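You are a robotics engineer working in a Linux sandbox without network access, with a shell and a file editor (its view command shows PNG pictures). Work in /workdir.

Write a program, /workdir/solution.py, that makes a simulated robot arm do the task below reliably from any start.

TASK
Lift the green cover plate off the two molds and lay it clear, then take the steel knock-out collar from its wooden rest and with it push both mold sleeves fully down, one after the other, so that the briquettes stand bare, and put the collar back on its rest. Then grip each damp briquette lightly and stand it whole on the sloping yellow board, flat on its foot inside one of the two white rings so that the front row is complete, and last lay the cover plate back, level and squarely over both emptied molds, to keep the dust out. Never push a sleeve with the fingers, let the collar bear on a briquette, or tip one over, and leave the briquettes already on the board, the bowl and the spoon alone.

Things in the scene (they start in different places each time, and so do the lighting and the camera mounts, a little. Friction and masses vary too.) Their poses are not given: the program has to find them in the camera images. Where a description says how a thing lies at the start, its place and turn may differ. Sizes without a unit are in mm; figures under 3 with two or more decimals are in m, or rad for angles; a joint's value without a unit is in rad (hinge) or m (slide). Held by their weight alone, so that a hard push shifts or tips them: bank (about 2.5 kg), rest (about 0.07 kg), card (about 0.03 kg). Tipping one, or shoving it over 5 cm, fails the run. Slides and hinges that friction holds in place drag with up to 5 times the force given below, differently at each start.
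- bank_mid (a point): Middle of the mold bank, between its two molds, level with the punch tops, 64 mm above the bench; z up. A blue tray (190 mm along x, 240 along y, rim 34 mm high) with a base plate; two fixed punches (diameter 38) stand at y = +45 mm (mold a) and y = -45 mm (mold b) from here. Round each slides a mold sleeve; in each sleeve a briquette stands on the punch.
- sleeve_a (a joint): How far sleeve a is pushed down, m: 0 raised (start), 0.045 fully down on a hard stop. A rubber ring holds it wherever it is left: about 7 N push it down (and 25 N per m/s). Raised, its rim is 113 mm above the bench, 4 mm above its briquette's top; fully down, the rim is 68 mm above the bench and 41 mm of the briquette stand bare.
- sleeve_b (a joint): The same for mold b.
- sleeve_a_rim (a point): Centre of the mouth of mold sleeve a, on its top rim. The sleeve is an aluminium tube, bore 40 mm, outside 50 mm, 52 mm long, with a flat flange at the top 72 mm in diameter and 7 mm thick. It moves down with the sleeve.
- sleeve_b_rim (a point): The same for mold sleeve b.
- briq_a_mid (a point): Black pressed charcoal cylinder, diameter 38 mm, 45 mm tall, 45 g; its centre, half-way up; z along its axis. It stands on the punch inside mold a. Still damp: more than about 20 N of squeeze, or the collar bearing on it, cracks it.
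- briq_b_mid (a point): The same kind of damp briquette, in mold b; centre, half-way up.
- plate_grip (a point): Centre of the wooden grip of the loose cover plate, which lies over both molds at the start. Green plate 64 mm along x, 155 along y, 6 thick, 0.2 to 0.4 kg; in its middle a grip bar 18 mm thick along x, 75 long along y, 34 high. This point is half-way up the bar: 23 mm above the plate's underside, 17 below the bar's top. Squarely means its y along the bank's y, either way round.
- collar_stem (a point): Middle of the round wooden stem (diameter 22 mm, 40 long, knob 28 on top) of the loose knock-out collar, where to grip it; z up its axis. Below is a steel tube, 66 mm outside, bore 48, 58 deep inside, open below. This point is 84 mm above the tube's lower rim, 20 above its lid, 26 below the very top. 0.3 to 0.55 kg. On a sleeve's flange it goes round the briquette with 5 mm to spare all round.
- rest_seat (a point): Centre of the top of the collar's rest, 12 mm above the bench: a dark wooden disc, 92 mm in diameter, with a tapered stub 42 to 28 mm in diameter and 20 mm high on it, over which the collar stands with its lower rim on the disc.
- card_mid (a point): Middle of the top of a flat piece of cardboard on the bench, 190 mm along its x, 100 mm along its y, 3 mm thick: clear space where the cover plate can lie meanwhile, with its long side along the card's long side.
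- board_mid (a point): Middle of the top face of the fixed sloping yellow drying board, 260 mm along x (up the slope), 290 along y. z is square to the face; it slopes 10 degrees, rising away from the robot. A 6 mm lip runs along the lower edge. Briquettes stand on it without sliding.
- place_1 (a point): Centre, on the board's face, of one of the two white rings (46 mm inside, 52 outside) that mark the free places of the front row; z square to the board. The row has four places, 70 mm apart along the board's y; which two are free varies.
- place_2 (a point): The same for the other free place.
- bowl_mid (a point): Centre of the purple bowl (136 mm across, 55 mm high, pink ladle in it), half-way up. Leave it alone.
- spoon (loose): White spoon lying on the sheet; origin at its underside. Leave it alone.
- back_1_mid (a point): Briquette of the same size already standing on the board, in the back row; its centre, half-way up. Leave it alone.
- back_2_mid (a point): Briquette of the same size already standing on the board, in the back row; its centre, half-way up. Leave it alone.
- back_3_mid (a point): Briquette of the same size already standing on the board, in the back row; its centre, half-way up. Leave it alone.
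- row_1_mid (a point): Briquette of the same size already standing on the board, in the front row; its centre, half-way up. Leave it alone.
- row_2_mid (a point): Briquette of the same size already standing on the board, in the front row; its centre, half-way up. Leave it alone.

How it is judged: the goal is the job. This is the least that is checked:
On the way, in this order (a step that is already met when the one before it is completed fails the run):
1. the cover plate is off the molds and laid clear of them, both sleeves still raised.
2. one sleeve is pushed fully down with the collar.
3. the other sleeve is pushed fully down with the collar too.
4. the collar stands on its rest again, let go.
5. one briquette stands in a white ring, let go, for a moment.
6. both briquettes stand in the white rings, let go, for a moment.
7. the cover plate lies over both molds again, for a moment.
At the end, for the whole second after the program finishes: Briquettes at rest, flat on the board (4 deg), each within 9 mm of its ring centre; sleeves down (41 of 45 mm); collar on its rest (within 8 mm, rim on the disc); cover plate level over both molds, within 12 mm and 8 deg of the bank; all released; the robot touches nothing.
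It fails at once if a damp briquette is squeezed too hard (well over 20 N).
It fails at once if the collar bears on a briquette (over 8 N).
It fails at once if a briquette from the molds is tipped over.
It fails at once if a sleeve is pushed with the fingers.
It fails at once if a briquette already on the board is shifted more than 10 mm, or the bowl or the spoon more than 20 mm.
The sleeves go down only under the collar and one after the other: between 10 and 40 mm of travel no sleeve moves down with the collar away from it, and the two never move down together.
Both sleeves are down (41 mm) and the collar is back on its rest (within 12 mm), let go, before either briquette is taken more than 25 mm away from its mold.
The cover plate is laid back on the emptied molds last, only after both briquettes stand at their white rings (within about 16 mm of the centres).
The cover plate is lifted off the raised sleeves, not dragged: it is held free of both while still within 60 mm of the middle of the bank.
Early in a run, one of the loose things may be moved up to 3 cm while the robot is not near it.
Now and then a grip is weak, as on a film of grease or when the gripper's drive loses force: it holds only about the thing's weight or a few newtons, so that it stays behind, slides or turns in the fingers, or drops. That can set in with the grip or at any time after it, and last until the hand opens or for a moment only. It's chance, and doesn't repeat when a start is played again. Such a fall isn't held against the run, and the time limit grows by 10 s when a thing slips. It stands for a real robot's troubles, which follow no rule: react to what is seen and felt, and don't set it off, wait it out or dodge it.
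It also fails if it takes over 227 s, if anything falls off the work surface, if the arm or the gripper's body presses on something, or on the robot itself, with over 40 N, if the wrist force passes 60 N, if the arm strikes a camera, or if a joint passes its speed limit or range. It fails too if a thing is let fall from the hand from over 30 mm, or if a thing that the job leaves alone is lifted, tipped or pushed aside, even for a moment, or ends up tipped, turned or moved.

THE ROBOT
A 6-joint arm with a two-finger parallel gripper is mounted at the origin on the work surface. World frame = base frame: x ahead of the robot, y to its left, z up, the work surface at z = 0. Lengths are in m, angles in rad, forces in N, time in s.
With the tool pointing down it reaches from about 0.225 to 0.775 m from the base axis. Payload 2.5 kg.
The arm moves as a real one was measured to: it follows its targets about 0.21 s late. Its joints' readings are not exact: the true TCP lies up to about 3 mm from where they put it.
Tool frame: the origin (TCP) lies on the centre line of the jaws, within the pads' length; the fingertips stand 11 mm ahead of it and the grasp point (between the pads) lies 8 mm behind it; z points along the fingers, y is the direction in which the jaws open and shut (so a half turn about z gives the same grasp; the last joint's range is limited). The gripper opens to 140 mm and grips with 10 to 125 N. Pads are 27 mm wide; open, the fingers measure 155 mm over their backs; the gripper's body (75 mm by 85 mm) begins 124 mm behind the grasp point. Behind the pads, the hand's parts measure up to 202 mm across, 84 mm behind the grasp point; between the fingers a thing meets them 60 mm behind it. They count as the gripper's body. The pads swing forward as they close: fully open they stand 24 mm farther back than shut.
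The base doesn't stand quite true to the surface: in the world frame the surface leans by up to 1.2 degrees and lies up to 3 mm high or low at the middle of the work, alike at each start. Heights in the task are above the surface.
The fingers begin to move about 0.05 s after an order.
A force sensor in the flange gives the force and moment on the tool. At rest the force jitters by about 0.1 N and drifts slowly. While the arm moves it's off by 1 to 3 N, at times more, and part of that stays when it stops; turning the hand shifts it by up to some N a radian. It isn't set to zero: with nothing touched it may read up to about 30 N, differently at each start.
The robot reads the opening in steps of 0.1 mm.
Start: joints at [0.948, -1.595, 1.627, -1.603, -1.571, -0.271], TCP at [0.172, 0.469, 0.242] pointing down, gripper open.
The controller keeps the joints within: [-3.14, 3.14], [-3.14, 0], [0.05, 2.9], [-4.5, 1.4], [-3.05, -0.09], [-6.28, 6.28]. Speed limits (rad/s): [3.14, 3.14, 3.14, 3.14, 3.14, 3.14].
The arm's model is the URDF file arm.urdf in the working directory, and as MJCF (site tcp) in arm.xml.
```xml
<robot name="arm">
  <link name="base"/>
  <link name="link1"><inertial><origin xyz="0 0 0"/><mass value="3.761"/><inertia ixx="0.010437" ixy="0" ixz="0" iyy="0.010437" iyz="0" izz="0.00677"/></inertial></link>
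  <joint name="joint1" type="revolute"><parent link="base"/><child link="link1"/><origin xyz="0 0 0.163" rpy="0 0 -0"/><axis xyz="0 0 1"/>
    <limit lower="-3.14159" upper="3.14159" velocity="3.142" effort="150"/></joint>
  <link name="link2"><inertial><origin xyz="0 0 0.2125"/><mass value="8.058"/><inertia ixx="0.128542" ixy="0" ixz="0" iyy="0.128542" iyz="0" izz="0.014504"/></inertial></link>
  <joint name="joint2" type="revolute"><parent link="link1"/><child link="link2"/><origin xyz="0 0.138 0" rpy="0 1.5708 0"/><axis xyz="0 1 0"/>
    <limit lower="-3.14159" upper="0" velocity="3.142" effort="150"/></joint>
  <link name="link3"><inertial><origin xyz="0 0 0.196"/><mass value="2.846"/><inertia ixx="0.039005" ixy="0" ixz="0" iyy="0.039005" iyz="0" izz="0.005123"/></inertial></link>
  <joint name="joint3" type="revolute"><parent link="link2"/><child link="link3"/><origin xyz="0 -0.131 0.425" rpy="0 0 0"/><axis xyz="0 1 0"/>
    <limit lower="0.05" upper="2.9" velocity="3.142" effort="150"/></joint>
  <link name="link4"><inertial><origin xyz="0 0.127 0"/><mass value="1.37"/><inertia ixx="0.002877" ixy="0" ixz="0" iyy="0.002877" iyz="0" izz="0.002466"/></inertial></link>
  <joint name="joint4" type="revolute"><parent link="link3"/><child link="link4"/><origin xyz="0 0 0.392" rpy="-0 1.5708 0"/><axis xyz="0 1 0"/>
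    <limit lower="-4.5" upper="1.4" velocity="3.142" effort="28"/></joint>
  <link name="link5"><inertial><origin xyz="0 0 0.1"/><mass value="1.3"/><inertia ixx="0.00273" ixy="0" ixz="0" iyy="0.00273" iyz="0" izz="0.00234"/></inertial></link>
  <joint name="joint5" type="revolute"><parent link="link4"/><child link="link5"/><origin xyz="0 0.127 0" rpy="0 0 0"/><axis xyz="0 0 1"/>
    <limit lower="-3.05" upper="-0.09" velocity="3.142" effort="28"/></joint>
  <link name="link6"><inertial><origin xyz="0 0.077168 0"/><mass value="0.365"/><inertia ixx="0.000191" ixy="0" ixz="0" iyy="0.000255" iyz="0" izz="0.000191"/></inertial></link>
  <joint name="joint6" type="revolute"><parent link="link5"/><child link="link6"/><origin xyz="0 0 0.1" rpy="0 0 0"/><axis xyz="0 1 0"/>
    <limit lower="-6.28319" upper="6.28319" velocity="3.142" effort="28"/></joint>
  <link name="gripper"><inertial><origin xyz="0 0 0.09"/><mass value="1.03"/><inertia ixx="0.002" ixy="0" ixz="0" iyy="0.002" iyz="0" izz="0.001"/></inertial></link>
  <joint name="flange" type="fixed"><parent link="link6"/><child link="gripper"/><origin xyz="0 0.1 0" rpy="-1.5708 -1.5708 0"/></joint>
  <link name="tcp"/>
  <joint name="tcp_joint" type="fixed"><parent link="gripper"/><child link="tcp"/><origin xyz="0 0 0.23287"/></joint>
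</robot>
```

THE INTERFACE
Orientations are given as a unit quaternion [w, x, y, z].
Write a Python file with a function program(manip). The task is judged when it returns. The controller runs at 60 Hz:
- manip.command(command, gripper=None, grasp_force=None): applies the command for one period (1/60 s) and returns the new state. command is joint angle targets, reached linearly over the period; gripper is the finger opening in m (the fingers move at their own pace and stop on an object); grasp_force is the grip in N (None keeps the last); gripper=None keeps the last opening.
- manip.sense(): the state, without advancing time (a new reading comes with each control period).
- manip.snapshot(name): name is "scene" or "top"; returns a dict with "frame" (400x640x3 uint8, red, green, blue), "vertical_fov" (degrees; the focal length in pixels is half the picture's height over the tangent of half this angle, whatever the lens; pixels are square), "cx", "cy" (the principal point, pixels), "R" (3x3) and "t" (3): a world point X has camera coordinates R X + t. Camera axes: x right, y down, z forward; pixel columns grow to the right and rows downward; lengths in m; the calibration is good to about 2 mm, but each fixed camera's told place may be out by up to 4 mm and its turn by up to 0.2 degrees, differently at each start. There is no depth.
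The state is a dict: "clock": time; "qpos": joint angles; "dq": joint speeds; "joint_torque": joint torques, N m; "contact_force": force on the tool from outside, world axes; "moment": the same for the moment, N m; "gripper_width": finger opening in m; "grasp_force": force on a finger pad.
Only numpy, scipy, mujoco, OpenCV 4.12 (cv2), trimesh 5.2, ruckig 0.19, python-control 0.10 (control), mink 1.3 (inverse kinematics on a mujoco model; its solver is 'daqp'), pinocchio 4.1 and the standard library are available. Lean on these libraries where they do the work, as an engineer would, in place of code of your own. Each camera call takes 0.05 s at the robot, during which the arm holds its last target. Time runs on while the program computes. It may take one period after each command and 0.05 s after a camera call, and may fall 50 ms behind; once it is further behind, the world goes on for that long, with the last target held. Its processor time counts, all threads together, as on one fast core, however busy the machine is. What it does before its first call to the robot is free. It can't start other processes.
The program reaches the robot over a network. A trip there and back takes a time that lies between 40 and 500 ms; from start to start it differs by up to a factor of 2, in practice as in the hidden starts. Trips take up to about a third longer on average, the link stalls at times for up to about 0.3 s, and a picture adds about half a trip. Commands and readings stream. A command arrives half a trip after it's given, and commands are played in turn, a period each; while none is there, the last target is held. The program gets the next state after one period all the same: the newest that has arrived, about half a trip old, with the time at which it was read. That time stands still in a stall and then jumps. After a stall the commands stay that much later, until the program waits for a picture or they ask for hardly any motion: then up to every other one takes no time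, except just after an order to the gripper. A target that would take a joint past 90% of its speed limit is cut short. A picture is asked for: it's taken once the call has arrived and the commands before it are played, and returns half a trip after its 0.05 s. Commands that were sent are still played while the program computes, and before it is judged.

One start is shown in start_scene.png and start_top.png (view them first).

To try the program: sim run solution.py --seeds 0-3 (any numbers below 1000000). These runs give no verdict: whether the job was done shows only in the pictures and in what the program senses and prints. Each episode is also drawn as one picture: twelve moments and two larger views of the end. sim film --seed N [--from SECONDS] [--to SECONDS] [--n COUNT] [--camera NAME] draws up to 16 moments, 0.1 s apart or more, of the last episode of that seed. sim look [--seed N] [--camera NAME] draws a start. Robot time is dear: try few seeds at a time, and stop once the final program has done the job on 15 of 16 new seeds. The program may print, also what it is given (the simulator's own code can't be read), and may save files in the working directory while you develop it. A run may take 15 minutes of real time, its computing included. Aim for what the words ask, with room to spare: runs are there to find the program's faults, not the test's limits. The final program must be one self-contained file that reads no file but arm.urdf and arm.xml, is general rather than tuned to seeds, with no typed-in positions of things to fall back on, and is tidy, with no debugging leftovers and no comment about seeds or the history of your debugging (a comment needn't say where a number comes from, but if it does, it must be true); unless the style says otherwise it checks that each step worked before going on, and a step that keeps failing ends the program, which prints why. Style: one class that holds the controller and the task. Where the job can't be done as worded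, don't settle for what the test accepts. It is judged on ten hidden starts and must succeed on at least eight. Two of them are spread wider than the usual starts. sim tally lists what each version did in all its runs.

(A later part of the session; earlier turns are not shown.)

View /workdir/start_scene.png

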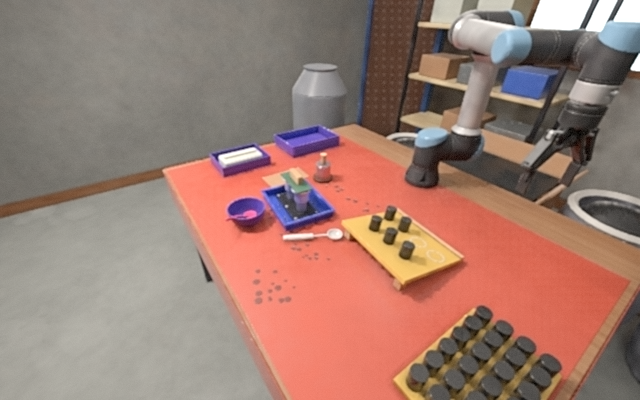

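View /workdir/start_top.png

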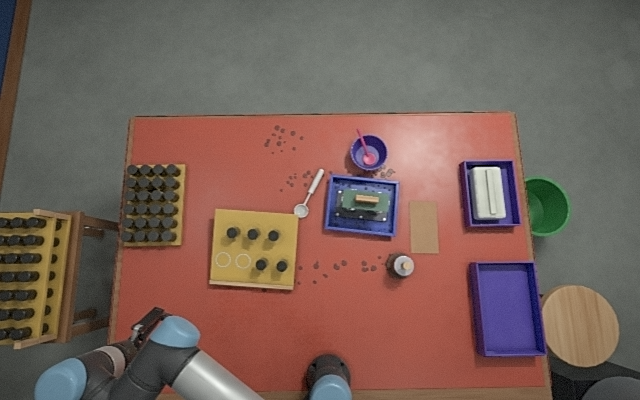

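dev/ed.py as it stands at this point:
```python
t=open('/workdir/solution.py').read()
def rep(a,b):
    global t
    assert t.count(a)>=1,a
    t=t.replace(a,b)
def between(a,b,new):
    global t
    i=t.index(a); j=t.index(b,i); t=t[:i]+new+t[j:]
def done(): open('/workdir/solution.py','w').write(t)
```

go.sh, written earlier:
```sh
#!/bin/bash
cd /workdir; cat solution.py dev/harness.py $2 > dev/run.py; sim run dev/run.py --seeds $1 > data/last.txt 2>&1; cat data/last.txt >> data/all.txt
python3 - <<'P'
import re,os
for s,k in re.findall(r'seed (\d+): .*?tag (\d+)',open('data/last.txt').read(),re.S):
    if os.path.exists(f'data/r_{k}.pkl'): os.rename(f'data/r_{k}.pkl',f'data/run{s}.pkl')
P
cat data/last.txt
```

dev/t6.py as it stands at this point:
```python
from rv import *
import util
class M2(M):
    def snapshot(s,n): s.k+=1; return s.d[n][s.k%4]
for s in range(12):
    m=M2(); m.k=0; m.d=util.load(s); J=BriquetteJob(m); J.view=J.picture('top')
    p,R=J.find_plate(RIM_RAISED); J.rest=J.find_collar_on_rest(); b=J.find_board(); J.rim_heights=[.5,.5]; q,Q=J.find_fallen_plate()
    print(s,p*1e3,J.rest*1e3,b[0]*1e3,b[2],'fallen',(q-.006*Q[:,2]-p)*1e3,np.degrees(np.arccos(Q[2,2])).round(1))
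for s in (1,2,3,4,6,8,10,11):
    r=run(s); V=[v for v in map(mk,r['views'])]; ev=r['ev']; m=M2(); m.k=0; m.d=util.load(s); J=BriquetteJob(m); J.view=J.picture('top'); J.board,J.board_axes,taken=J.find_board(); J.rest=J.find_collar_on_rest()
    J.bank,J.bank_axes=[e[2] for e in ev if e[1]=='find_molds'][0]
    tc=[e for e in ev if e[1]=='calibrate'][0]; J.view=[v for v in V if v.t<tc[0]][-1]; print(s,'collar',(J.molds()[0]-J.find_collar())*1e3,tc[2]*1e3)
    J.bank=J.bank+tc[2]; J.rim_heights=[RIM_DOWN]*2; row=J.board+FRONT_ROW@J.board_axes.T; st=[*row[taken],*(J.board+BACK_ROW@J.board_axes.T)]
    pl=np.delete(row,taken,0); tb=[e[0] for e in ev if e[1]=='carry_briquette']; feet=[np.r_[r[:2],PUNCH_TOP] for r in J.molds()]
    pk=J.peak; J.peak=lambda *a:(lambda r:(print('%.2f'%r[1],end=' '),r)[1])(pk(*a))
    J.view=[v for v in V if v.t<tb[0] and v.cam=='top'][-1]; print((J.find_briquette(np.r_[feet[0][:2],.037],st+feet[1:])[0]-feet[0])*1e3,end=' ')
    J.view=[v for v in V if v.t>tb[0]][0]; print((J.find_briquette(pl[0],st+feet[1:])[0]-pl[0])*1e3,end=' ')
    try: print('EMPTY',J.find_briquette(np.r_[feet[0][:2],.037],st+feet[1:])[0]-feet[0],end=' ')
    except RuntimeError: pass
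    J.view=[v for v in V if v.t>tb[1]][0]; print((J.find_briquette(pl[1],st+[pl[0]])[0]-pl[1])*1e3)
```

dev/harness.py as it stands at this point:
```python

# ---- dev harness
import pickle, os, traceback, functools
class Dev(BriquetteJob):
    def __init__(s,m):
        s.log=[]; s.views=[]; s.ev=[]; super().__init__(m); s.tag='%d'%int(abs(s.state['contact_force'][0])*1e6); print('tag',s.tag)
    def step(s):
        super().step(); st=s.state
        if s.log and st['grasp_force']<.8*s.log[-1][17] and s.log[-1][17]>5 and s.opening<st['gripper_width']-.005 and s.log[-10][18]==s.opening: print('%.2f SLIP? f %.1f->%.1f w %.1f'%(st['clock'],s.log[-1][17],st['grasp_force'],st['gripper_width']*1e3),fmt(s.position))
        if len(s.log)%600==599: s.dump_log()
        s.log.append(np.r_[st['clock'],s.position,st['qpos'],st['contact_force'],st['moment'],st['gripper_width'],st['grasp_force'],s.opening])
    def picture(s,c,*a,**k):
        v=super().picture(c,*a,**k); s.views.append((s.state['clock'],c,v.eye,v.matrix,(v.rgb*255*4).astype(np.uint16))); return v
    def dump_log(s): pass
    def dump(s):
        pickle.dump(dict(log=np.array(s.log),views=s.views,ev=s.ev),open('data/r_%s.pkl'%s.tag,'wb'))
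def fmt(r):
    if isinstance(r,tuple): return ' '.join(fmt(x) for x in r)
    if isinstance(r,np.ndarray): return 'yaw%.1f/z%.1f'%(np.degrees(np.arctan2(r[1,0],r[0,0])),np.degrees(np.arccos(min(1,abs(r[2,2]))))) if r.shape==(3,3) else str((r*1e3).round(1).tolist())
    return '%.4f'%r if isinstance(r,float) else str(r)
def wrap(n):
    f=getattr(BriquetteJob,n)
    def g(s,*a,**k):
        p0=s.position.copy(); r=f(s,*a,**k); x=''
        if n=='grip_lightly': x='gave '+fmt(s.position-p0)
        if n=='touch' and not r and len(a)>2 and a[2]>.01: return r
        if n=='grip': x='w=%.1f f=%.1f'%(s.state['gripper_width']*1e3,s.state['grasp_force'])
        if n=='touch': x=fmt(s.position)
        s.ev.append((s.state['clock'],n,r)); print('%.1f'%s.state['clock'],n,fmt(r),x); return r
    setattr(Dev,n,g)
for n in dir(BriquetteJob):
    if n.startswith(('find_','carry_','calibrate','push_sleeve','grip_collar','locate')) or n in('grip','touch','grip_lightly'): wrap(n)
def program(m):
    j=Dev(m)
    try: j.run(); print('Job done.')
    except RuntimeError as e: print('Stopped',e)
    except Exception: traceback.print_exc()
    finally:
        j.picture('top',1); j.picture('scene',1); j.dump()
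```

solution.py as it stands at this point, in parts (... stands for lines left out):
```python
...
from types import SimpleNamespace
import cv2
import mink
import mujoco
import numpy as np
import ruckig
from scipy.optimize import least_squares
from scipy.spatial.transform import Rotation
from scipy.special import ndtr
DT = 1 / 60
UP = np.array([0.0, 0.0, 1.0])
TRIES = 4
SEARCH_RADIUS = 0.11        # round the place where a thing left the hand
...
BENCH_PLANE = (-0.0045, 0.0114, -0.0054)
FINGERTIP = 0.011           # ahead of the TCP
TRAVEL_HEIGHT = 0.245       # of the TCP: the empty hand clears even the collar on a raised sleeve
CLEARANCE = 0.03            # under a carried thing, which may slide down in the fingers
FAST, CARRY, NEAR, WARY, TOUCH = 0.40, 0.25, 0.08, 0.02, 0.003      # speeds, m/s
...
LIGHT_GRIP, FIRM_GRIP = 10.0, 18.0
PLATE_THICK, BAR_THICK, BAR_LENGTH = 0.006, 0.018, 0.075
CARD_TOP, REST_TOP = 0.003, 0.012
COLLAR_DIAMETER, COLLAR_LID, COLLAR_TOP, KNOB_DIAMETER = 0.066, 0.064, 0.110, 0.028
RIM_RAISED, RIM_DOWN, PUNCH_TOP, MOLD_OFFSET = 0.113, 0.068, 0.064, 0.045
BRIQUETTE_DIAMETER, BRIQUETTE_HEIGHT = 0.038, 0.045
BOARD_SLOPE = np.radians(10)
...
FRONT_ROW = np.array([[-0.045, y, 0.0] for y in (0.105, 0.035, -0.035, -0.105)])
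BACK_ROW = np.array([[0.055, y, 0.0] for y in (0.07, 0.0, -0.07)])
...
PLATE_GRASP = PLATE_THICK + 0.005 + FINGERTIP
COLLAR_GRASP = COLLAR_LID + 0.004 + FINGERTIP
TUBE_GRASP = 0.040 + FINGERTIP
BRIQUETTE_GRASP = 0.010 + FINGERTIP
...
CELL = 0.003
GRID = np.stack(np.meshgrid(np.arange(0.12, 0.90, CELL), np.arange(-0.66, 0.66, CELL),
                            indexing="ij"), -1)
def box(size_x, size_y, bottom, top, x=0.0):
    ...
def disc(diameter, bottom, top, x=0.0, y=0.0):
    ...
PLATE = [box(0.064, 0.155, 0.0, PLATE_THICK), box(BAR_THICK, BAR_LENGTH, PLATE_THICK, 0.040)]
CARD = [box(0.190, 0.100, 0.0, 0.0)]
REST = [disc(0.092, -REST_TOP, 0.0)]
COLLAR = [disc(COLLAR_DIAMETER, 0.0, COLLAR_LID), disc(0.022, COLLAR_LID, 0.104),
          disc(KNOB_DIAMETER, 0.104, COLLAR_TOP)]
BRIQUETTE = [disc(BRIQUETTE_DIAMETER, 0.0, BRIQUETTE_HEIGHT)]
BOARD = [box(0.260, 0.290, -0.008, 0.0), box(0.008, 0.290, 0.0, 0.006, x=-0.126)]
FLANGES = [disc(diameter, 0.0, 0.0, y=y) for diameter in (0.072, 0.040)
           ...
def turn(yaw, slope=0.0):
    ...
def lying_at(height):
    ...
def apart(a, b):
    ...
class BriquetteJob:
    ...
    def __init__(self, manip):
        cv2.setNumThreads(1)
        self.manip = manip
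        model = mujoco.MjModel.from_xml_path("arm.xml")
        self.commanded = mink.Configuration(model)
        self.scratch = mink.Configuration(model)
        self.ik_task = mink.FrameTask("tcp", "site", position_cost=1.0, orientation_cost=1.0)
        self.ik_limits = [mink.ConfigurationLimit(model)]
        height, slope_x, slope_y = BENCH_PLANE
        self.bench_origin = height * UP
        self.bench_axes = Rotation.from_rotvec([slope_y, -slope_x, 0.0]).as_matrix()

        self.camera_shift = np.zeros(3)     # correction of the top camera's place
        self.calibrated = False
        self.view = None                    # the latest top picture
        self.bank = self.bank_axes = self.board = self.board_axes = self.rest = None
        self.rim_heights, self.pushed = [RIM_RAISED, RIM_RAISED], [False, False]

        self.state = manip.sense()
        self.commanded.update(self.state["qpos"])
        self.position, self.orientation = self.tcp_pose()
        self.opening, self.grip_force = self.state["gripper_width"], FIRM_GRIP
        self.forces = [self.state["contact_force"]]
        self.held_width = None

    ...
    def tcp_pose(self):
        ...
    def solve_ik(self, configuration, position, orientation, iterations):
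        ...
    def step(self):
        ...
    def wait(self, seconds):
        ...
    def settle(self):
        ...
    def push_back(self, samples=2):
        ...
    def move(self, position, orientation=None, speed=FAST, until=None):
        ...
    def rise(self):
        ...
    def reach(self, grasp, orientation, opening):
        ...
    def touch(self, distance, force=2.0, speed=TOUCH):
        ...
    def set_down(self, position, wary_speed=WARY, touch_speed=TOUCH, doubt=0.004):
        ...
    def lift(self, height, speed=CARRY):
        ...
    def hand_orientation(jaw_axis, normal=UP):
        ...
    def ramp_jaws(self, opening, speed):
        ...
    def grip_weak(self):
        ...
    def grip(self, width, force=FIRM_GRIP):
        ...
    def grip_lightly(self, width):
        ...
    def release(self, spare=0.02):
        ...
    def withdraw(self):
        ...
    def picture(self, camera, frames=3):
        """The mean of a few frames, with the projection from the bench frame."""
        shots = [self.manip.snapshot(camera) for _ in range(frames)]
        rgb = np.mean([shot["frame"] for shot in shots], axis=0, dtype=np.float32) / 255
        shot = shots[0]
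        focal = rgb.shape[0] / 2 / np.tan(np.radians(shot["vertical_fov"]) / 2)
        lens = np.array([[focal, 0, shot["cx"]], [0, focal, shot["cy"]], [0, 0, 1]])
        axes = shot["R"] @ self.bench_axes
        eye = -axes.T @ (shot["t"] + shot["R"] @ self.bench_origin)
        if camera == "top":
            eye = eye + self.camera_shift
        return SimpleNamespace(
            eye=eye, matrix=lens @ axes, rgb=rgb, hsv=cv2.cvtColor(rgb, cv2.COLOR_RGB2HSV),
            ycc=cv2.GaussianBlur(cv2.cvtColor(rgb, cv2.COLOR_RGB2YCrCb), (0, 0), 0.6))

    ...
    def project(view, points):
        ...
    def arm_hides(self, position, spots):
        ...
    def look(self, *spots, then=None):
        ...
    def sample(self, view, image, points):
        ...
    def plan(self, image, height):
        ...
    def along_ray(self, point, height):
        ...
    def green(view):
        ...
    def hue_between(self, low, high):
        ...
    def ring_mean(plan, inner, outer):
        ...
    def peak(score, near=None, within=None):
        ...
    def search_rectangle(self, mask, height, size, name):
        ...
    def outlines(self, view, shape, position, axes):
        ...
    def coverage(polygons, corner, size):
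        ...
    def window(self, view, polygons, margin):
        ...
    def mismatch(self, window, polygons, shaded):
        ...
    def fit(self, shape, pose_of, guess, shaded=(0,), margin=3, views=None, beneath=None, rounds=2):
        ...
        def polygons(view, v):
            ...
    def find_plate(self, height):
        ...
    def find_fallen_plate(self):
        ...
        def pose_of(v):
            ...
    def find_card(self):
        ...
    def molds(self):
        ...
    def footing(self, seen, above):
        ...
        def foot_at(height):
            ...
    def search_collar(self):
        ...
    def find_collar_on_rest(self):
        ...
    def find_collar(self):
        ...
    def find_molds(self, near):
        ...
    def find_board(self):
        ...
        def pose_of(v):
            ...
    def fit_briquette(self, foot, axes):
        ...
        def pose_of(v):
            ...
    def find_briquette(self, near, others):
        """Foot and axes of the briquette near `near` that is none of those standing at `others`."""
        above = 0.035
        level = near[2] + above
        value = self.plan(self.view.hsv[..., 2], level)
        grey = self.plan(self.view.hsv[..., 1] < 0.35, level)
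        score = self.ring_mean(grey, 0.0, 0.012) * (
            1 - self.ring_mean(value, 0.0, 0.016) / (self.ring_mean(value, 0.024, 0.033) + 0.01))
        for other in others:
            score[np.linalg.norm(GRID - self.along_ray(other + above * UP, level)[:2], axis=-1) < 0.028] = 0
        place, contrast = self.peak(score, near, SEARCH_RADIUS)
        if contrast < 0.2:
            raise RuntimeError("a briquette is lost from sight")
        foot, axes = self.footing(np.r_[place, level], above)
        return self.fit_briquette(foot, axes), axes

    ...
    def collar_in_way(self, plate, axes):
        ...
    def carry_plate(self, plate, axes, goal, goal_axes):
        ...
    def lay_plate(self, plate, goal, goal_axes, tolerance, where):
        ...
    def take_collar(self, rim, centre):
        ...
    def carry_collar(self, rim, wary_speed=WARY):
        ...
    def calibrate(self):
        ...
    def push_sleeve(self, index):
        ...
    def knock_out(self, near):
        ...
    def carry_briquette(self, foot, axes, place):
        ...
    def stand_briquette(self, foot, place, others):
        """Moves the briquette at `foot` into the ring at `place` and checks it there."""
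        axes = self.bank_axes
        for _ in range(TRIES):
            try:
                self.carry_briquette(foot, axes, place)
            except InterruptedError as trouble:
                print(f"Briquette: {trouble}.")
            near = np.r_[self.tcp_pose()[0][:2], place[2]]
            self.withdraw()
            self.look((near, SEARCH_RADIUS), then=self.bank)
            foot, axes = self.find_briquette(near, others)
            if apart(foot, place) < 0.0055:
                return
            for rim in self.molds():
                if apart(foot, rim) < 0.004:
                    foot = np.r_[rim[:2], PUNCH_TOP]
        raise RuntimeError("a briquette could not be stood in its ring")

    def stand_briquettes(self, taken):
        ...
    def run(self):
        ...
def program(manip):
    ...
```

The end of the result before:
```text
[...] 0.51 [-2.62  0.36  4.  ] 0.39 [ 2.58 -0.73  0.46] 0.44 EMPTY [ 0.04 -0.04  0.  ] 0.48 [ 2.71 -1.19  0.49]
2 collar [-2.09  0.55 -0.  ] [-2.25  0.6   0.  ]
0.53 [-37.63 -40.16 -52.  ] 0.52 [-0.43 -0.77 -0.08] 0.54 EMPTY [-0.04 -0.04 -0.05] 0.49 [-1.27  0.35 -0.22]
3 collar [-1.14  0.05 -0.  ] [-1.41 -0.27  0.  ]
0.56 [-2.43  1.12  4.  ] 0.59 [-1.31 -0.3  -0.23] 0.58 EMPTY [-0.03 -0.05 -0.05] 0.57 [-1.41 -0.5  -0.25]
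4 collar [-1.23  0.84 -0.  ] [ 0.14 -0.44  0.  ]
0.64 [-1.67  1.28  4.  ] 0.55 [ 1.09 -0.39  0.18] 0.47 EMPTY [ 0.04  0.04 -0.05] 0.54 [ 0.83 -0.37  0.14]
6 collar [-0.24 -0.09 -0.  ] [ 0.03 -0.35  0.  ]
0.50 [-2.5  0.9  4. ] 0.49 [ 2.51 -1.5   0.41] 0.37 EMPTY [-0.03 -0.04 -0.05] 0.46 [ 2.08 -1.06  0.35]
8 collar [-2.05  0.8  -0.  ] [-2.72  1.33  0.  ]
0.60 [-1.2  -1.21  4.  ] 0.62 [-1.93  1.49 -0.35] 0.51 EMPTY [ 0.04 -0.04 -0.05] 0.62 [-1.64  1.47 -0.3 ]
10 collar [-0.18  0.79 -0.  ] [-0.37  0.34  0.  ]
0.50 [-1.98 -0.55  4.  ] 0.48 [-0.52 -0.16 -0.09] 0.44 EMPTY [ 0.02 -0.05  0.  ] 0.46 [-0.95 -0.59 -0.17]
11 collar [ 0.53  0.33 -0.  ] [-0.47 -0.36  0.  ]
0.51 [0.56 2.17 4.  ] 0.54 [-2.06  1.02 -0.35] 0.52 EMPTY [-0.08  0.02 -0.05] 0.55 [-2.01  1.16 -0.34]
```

```bash
cd /workdir/dev; python3 - <<'E'
from ed import *
between("        for other in others:","        place, contrast",'''        cells = np.dstack([GRID, np.full(GRID.shape[:2], level)])

        def within(foot, radius):
            return np.linalg.norm(cells - self.along_ray(foot + above * UP, level), axis=-1) < radius

        offsets = np.abs((self.along_ray(self.bank, level) - cells) @ self.bank_axes)
        dark_base = np.all(offsets[..., :2] < (0.065, 0.110), axis=-1)
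        score[dark_base & ~np.any([within(rim, 0.022) for rim in self.molds()], axis=0)] = 0.0
        score[np.any([within(other, 0.028) for other in others], axis=0)] = 0.0
''')
rep("if apart(foot, rim) < 0.004:","if apart(foot, rim) < 0.005:")
rep("if contrast < 0.2:","if contrast < 0.25:")
done()
E
python3 t6.py | tail -16
cat > harness.py <<'E'

# ---- dev harness
import pickle, os, traceback, functools
class Dev(BriquetteJob):
    def __init__(s,m):
        s.log=[]; s.views=[]; s.ev=[]; super().__init__(m); s.tag='%d'%int(abs(s.state['contact_force'][0])*1e6); print('tag',s.tag); s.g0=None
    def step(s):
        try: super().step()
        finally:
            st=s.state
            if s.held_width is None: s.g0=None
            elif s.g0 is None: s.g0=st['grasp_force']
            elif abs(st['grasp_force']/s.g0-1)>.12: print('%.2f GRIP CHANGE f %.1f->%.1f w %.1f'%(st['clock'],s.g0,st['grasp_force'],st['gripper_width']*1e3),fmt(s.position)); s.g0=max(st['grasp_force'],1)
            s.log.append(np.r_[st['clock'],s.position,st['qpos'],st['contact_force'],st['moment'],st['gripper_width'],st['grasp_force'],s.opening])
    def picture(s,c,*a,**k):
        v=super().picture(c,*a,**k); s.views.append((s.state['clock'],c,v.eye,v.matrix,(v.rgb*255*4).astype(np.uint16))); return v
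    def dump(s):
        pickle.dump(dict(log=np.array(s.log),views=s.views,ev=s.ev,attrs={k:getattr(s,k) for k in('bank','bank_axes','board','board_axes','rest','camera_shift')}),open('data/r_%s.pkl'%s.tag,'wb'))
def fmt(r):
    if r is None: return ''
    if isinstance(r,tuple): return ' '.join(fmt(x) for x in r)
    if isinstance(r,np.ndarray): return 'yaw%.1f/z%.1f'%(np.degrees(np.arctan2(r[1,0],r[0,0])),np.degrees(np.arccos(min(1,abs(r[2,2]))))) if r.shape==(3,3) else str((r*1e3).round(1).tolist())
    return '%.4f'%r if isinstance(r,float) else str(r)
def wrap(n):
    f=getattr(BriquetteJob,n)
    def g(s,*a,**k):
        p0=s.position.copy(); r=f(s,*a,**k); x=''
        if n=='grip_lightly': x='gave '+fmt(s.position-p0)
        if n=='set_down': x='at '+fmt(s.position)+' dz %.1f'%((s.position-a[0])[2]*1e3)
        if n=='push_sleeve': x='z %.1f'%(s.position[2]*1e3)
        if n=='calibrate': x='shift '+fmt(s.camera_shift)
        if n=='find_briquette': x='off '+fmt(r[0]-s.place)
        s.ev.append((s.state['clock'],n,r)); print('%.1f'%s.state['clock'],n,fmt(r),x); return r
    setattr(Dev,n,g)
for n in dir(BriquetteJob):
    if n.startswith(('find_','calibrate','push_sleeve')) or n in('set_down','grip_lightly'): wrap(n)
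def _sb(s,foot,place,others): s.place=place; BriquetteJob.stand_briquette(s,foot,place,others)
Dev.stand_briquette=_sb
def program(m):
    j=Dev(m)
    try: j.run(); print('Job done.')
    except RuntimeError as e: print('Stopped',e)
    except Exception: traceback.print_exc()
    finally:
        j.picture('top',1); j.picture('scene',1); j.dump()
E
cat > gt.py <<'E'

def _gt(s,taken):
    BriquetteJob.stand_briquettes(s,taken)
    rim=s.molds()[0]; off=np.zeros(3)
    for k,a in enumerate((-40,50)):
        o=s.hand_orientation(turn(np.radians(a))[:,0]); s.grip_force=10
        if k==0: s.reach(rim+.001*UP,o,.084)
        else: s.move(s.position+.015*UP); s.move(s.position,o); s.move(s.position-.015*UP,speed=NEAR); s.settle()
        s.wait(.3); f0=np.mean(s.forces[-10:],0)
        for s.opening in np.arange(.084,.069,-.005/60):
            s.step(); f=(s.forces[-1]-f0)@o[:,1]
            if abs(f)>.8 or s.state['grasp_force']>1.5: break
        w=s.state['gripper_width']; print('  probe',w,f); off+=o[:,1]*np.sign(f)*max(w-.072,0)/2; s.opening=.084; s.wait(.4)
    print('TRUE mold - believed',fmt(off)); s.ev.append((0,'truth',off)); s.rise()
Dev.stand_briquettes=_gt
E
cd ..; time dev/go.sh 7,8,12,13 dev/gt.py | grep -v drawn
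```

```text
1 collar [ 0.99  1.91 -0.  ] [0.22 1.46 0.  ]
0.51 [-2.62  0.36  4.  ] 0.39 [ 2.58 -0.73  0.46] 0.28 EMPTY [-0.08  0.05 -0.05] 0.48 [ 2.71 -1.19  0.49]
2 collar [-2.09  0.55 -0.  ] [-2.25  0.6   0.  ]
0.51 [-2.55  0.99  4.  ] 0.52 [-0.43 -0.77 -0.08] 0.23 0.49 [-1.27  0.35 -0.22]
3 collar [-1.14  0.05 -0.  ] [-1.41 -0.27  0.  ]
0.56 [-2.43  1.12  4.  ] 0.59 [-1.31 -0.3  -0.23] 0.22 0.57 [-1.41 -0.5  -0.25]
4 collar [-1.23  0.84 -0.  ] [ 0.14 -0.44  0.  ]
0.64 [-1.67  1.28  4.  ] 0.55 [ 1.09 -0.39  0.18] 0.34 EMPTY [-0.03  0.08 -0.06] 0.54 [ 0.83 -0.37  0.14]
6 collar [-0.24 -0.09 -0.  ] [ 0.03 -0.35  0.  ]
0.50 [-2.5  0.9  4. ] 0.49 [ 2.51 -1.5   0.41] 0.20 0.46 [ 2.08 -1.06  0.35]
8 collar [-2.05  0.8  -0.  ] [-2.72  1.33  0.  ]
0.60 [-1.2  -1.21  4.  ] 0.62 [-1.93  1.49 -0.35] 0.29 EMPTY [-0.    0.07 -0.05] 0.62 [-1.64  1.47 -0.3 ]
10 collar [-0.18  0.79 -0.  ] [-0.37  0.34  0.  ]
0.50 [-1.98 -0.55  4.  ] 0.48 [-0.52 -0.16 -0.09] 0.25 0.46 [-0.95 -0.59 -0.17]
11 collar [ 0.53  0.33 -0.  ] [-0.47 -0.36  0.  ]
0.51 [0.56 2.17 4.  ] 0.54 [-2.06  1.02 -0.35] 0.52 EMPTY [-0.08  0.02 -0.05] 0.55 [-2.01  1.16 -0.34]
seed 7: ran (160.5 s, 1.32 s of it while the program computed)
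  peaks (forces smoothed over 0.04 s; joint_speed as a share of its limit): {'wrist_N': 12.66, 'joint_speed': 0.57}
  printed:
    tag 2374375
    0.0 find_plate [465.1, -79.1, 113.0] yaw-6.6/z0.0 
    0.0 find_card [595.3, -330.7, 3.0] yaw-13.1/z0.0 
    0.0 find_collar_on_rest [546.1, -417.5, 12.0] 
    0.0 find_board [606.1, 308.9, 45.3] yaw6.9/z10.0 [1000.0, 3000.0] 
    3.9 find_plate [465.1, -79.1, 113.0] yaw-6.7/z0.0 
    15.8 set_down  at [595.3, -330.7, 26.2] dz 1.2
    20.0 find_plate [594.9, -332.8, 3.0] yaw76.3/z0.0 
    20.9 find_collar_on_rest [546.0, -417.4, 12.0] 
    20.9 find_molds [465.3, -80.0, 0.0] yaw-6.9/z0.0 
    41.3 set_down  at [470.7, -35.3, 191.5] dz -0.5
    44.6 find_collar [473.2, -37.5, 113.0] 
    47.9 calibrate  shift [-2.5, 2.1, -0.0]
    53.9 set_down  at [468.3, -33.2, 192.4] dz 0.4
    60.1 push_sleeve  z 147.5
    67.1 set_down  at [457.4, -122.5, 192.4] dz 0.4
    73.4 push_sleeve  z 147.6
    82.0 set_down  at [546.0, -417.4, 92.3] dz 1.3
    85.9 find_collar_on_rest [544.4, -416.2, 12.0] 
    85.9 find_collar [544.4, -416.2, 12.0] 
    91.6 grip_lightly  gave [0.0, 0.0, 0.0]
    102.7 set_down  at [543.5, 409.6, 57.6] dz -0.5
    107.1 find_briquette [546.6, 407.3, 37.4] yaw6.9/z10.0 off [-0.5, -2.7, -0.1]
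    112.2 grip_lightly  gave [0.0, 0.0, 0.0]
    123.2 set_down  at [560.3, 270.6, 57.4] dz -0.7
    127.3 find_briquette [563.4, 269.2, 37.4] yaw6.9/z10.0 off [-0.5, -1.8, -0.1]
      probe 0.071955 -1.1945093647216474
      probe 0.07155 0.8826655051327884
    TRUE mold - believed [0.0, 0.0, 0.0]
    141.8 find_plate [596.3, -349.9, 3.0] yaw72.0/z0.0 
    154.9 set_down  at [462.8, -77.8, 90.4] dz 0.4
    158.8 find_plate [463.3, -78.1, 68.0] yaw-6.3/z0.0 
    Job done.
seed 8: ran (156.45 s, 0.93 s of it while the program computed)
  peaks (forces smoothed over 0.04 s; joint_speed as a share of its limit): {'wrist_N': 34.57, 'joint_speed': 0.61}
  printed:
    tag 233175
    0.0 find_plate [446.5, 40.9, 113.0] yaw6.9/z0.0 
    0.0 find_card [575.7, -399.0, 3.0] yaw-1.1/z0.0 
    0.0 find_collar_on_rest [378.3, -328.9, 12.0] 
    0.0 find_board [480.3, 354.7, 43.1] yaw-1.9/z10.0 [0.0, 2000.0] 
    3.9 find_plate [448.3, 40.9, 113.0] yaw7.4/z0.0 
    16.2 set_down  at [575.7, -399.0, 26.4] dz 1.4
    20.5 find_plate [569.0, -403.0, 3.0] yaw-90.8/z0.0 
    22.4 find_collar_on_rest [378.2, -328.4, 12.0] 
    22.4 find_molds [447.3, 41.8, 0.0] yaw7.0/z0.0 
    41.5 set_down  at [441.8, 86.5, 195.8] dz 3.8
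    44.6 find_collar [443.0, 83.0, 113.0] 
    48.0 calibrate  shift [-1.1, 3.5, -0.0]
    52.2 set_down  at [440.7, 90.0, 196.0] dz 4.0
    55.67 GRIP CHANGE f 17.5->19.7 w 26.6 [440.7, 90.0, 150.1]
    59.5 push_sleeve  z 148.4
    66.1 set_down  at [451.7, 0.7, 193.6] dz 1.6
    71.5 push_sleeve  z 148.7
    80.0 set_down  at [378.2, -328.4, 93.2] dz 2.2
    83.8 find_collar_on_rest [375.4, -327.0, 12.0] 
    83.8 find_collar [375.4, -327.0, 12.0] 
    90.0 grip_lightly  gave [0.0, 0.0, 0.0]
    99.2 set_down  at [432.0, 394.8, 58.3] dz 2.3
    103.8 find_briquette [438.6, 395.3, 35.8] yaw-1.9/z10.0 off [2.6, 0.6, 0.4]
    108.7 grip_lightly  gave [0.0, 0.0, 0.0]
    118.0 set_down  at [427.5, 254.8, 57.9] dz 1.9
    122.1 find_briquette [434.5, 255.7, 35.8] yaw-1.9/z10.0 off [3.0, 0.9, 0.5]
      probe 0.07317 -1.0348943722105064
      probe 0.07479 -0.9495233655957072
    TRUE mold - believed [-1.3, -0.7, 0.0]
    136.6 find_plate [559.8, -419.7, 3.0] yaw-86.6/z0.0 
    150.7 set_down  at [446.2, 45.3, 89.6] dz -0.4
    154.6 find_plate [446.5, 43.6, 68.0] yaw6.7/z0.0 
    Job done.
seed 12: ran (184.07 s, 1.48 s of it while the program computed)
  peaks (forces smoothed over 0.04 s; joint_speed as a share of its limit): {'wrist_N': 12.58, 'joint_speed': 0.67}
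  printed:
    tag 3707523
    0.0 find_plate [476.2, -99.7, 113.0] yaw-7.8/z0.0 
    0.0 find_card [599.5, -379.5, 3.0] yaw18.7/z0.0 
    0.0 find_collar_on_rest [320.7, -305.7, 12.0] 
    0.0 find_board [587.4, 223.2, 46.3] yaw5.8/z10.0 [0.0, 2000.0] 
    4.3 find_plate [476.3, -99.7, 113.0] yaw-7.5/z0.0 
    Cover plate: it slid out of the fingers.
    13.3 find_plate [476.1, -99.8, 113.0] yaw-7.3/z0.0 
    13.3 find_fallen_plate [476.1, -99.8, 113.0] yaw-7.3/z0.0 
    Cover plate: it slid out of the fingers.
    23.3 find_plate [476.1, -99.8, 113.0] yaw-7.4/z0.0 
    23.3 find_fallen_plate [476.1, -99.8, 113.0] yaw-7.4/z0.0 
    36.5 set_down  at [599.5, -379.5, 26.5] dz 1.5
    40.8 find_plate [598.2, -376.3, 3.0] yaw-71.3/z0.0 
    42.7 find_collar_on_rest [320.7, -305.8, 12.0] 
    42.7 find_molds [476.7, -100.4, 0.0] yaw-8.1/z0.0 
    62.7 set_down  at [483.0, -55.8, 192.1] dz 0.1
    66.2 find_collar [482.9, -56.0, 113.0] 
    69.5 calibrate  shift [0.1, 0.2, -0.0]
    75.4 set_down  at [483.1, -55.6, 192.4] dz 0.4
    81.7 push_sleeve  z 147.6
    88.8 set_down  at [470.5, -144.7, 192.5] dz 0.5
    95.0 push_sleeve  z 147.7
    104.0 set_down  at [320.7, -305.8, 91.9] dz 0.9
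    107.8 find_collar_on_rest [319.2, -303.8, 12.0] 
    107.8 find_collar [319.2, -303.8, 12.0] 
    113.8 grip_lightly  gave [0.0, 0.0, 0.0]
    124.8 set_down  at [536.6, 253.4, 57.9] dz -1.3
    129.0 find_briquette [541.8, 253.5, 38.8] yaw5.8/z10.0 off [1.9, -0.3, 0.3]
    134.2 grip_lightly  gave [0.0, 0.0, 0.0]
    145.2 set_down  at [550.7, 114.1, 57.6] dz -1.5
    149.4 find_briquette [555.8, 115.0, 38.8] yaw5.8/z10.0 off [1.7, 0.5, 0.3]
      probe 0.07128 1.315034334265815
      probe 0.073305 -0.8406525384769397
    TRUE mold - believed [-0.4, -0.5, 0.0]
    164.5 find_plate [582.4, -368.5, 3.0] yaw-76.8/z0.0 
    178.2 set_down  at [476.8, -100.2, 89.8] dz -0.2
    182.2 find_plate [477.2, -99.4, 68.0] yaw-7.2/z0.0 
    Job done.
seed 13: ran (180.77 s, 1.32 s of it while the program computed)
  peaks (forces smoothed over 0.04 s; joint_speed as a share of its limit): {'wrist_N': 13.09, 'joint_speed': 0.57}
  printed:
    tag 2326993
    0.0 find_plate [648.8, -31.0, 113.0] yaw-5.9/z0.0 
    0.0 find_card [617.0, -346.4, 3.0] yaw-6.3/z0.0 
    0.0 find_collar_on_rest [436.6, -226.8, 12.0] 
    0.0 find_board [594.5, 301.1, 50.3] yaw1.5/z10.0 [0.0, 1000.0] 
    4.3 find_plate [648.8, -31.0, 113.0] yaw-5.8/z0.0 
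    16.3 set_down  at [617.0, -346.4, 26.0] dz 1.0
    20.7 find_plate [622.1, -344.8, 3.0] yaw83.1/z0.0 
    22.1 find_collar_on_rest [436.7, -226.8, 12.0] 
    22.1 find_molds [648.9, -31.4, 0.0] yaw-5.9/z0.0 
    42.1 set_down  at [653.6, 13.4, 192.5] dz 0.5
    45.6 find_collar [657.2, 15.0, 113.0] 
    49.1 calibrate  shift [-3.6, -1.7, -0.0]
    55.3 set_down  at [649.9, 11.7, 192.4] dz 0.4
    62.2 push_sleeve  z 147.4
    69.5 set_down  at [640.6, -77.8, 192.4] dz 0.4
    76.4 push_sleeve  z 147.4
    85.3 set_down  at [436.7, -226.8, 91.3] dz 0.3
    89.1 find_collar_on_rest [435.1, -226.8, 12.0] 
    89.1 find_collar [435.1, -226.8, 12.0] 
    95.2 grip_lightly  gave [0.0, 0.0, 0.0]
    108.2 set_down  at [544.9, 263.2, 57.6] dz -5.6
    112.5 find_briquette [549.8, 259.0, 42.9] yaw1.5/z10.0 off [2.3, -4.3, 0.4]
    117.9 grip_lightly  gave [0.0, 0.0, 0.0]
    131.1 set_down  at [546.8, 193.3, 57.5] dz -5.7
    135.2 find_briquette [552.0, 191.6, 43.0] yaw1.5/z10.0 off [2.6, -1.7, 0.4]
      probe 0.072765 -1.1149544556382693
      probe 0.071955 -0.8702087099569797
    TRUE mold - believed [-0.3, 0.2, 0.0]
    151.1 find_plate [631.8, -329.2, 3.0] yaw-91.0/z0.0 
    Cover plate: it slid out of the fingers.
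    160.7 find_plate [631.5, -328.0, 3.0] yaw-92.7/z0.0 
    160.7 find_fallen_plate [631.5, -328.0, 3.0] yaw-92.7/z0.0 
    174.9 set_down  at [645.3, -33.1, 90.0] dz -0.0
    178.9 find_plate [645.1, -34.6, 68.0] yaw-6.2/z0.0 
    Job done.
4 run

real	10m19.535s
user	0m0.129s
sys	0m0.065s
```

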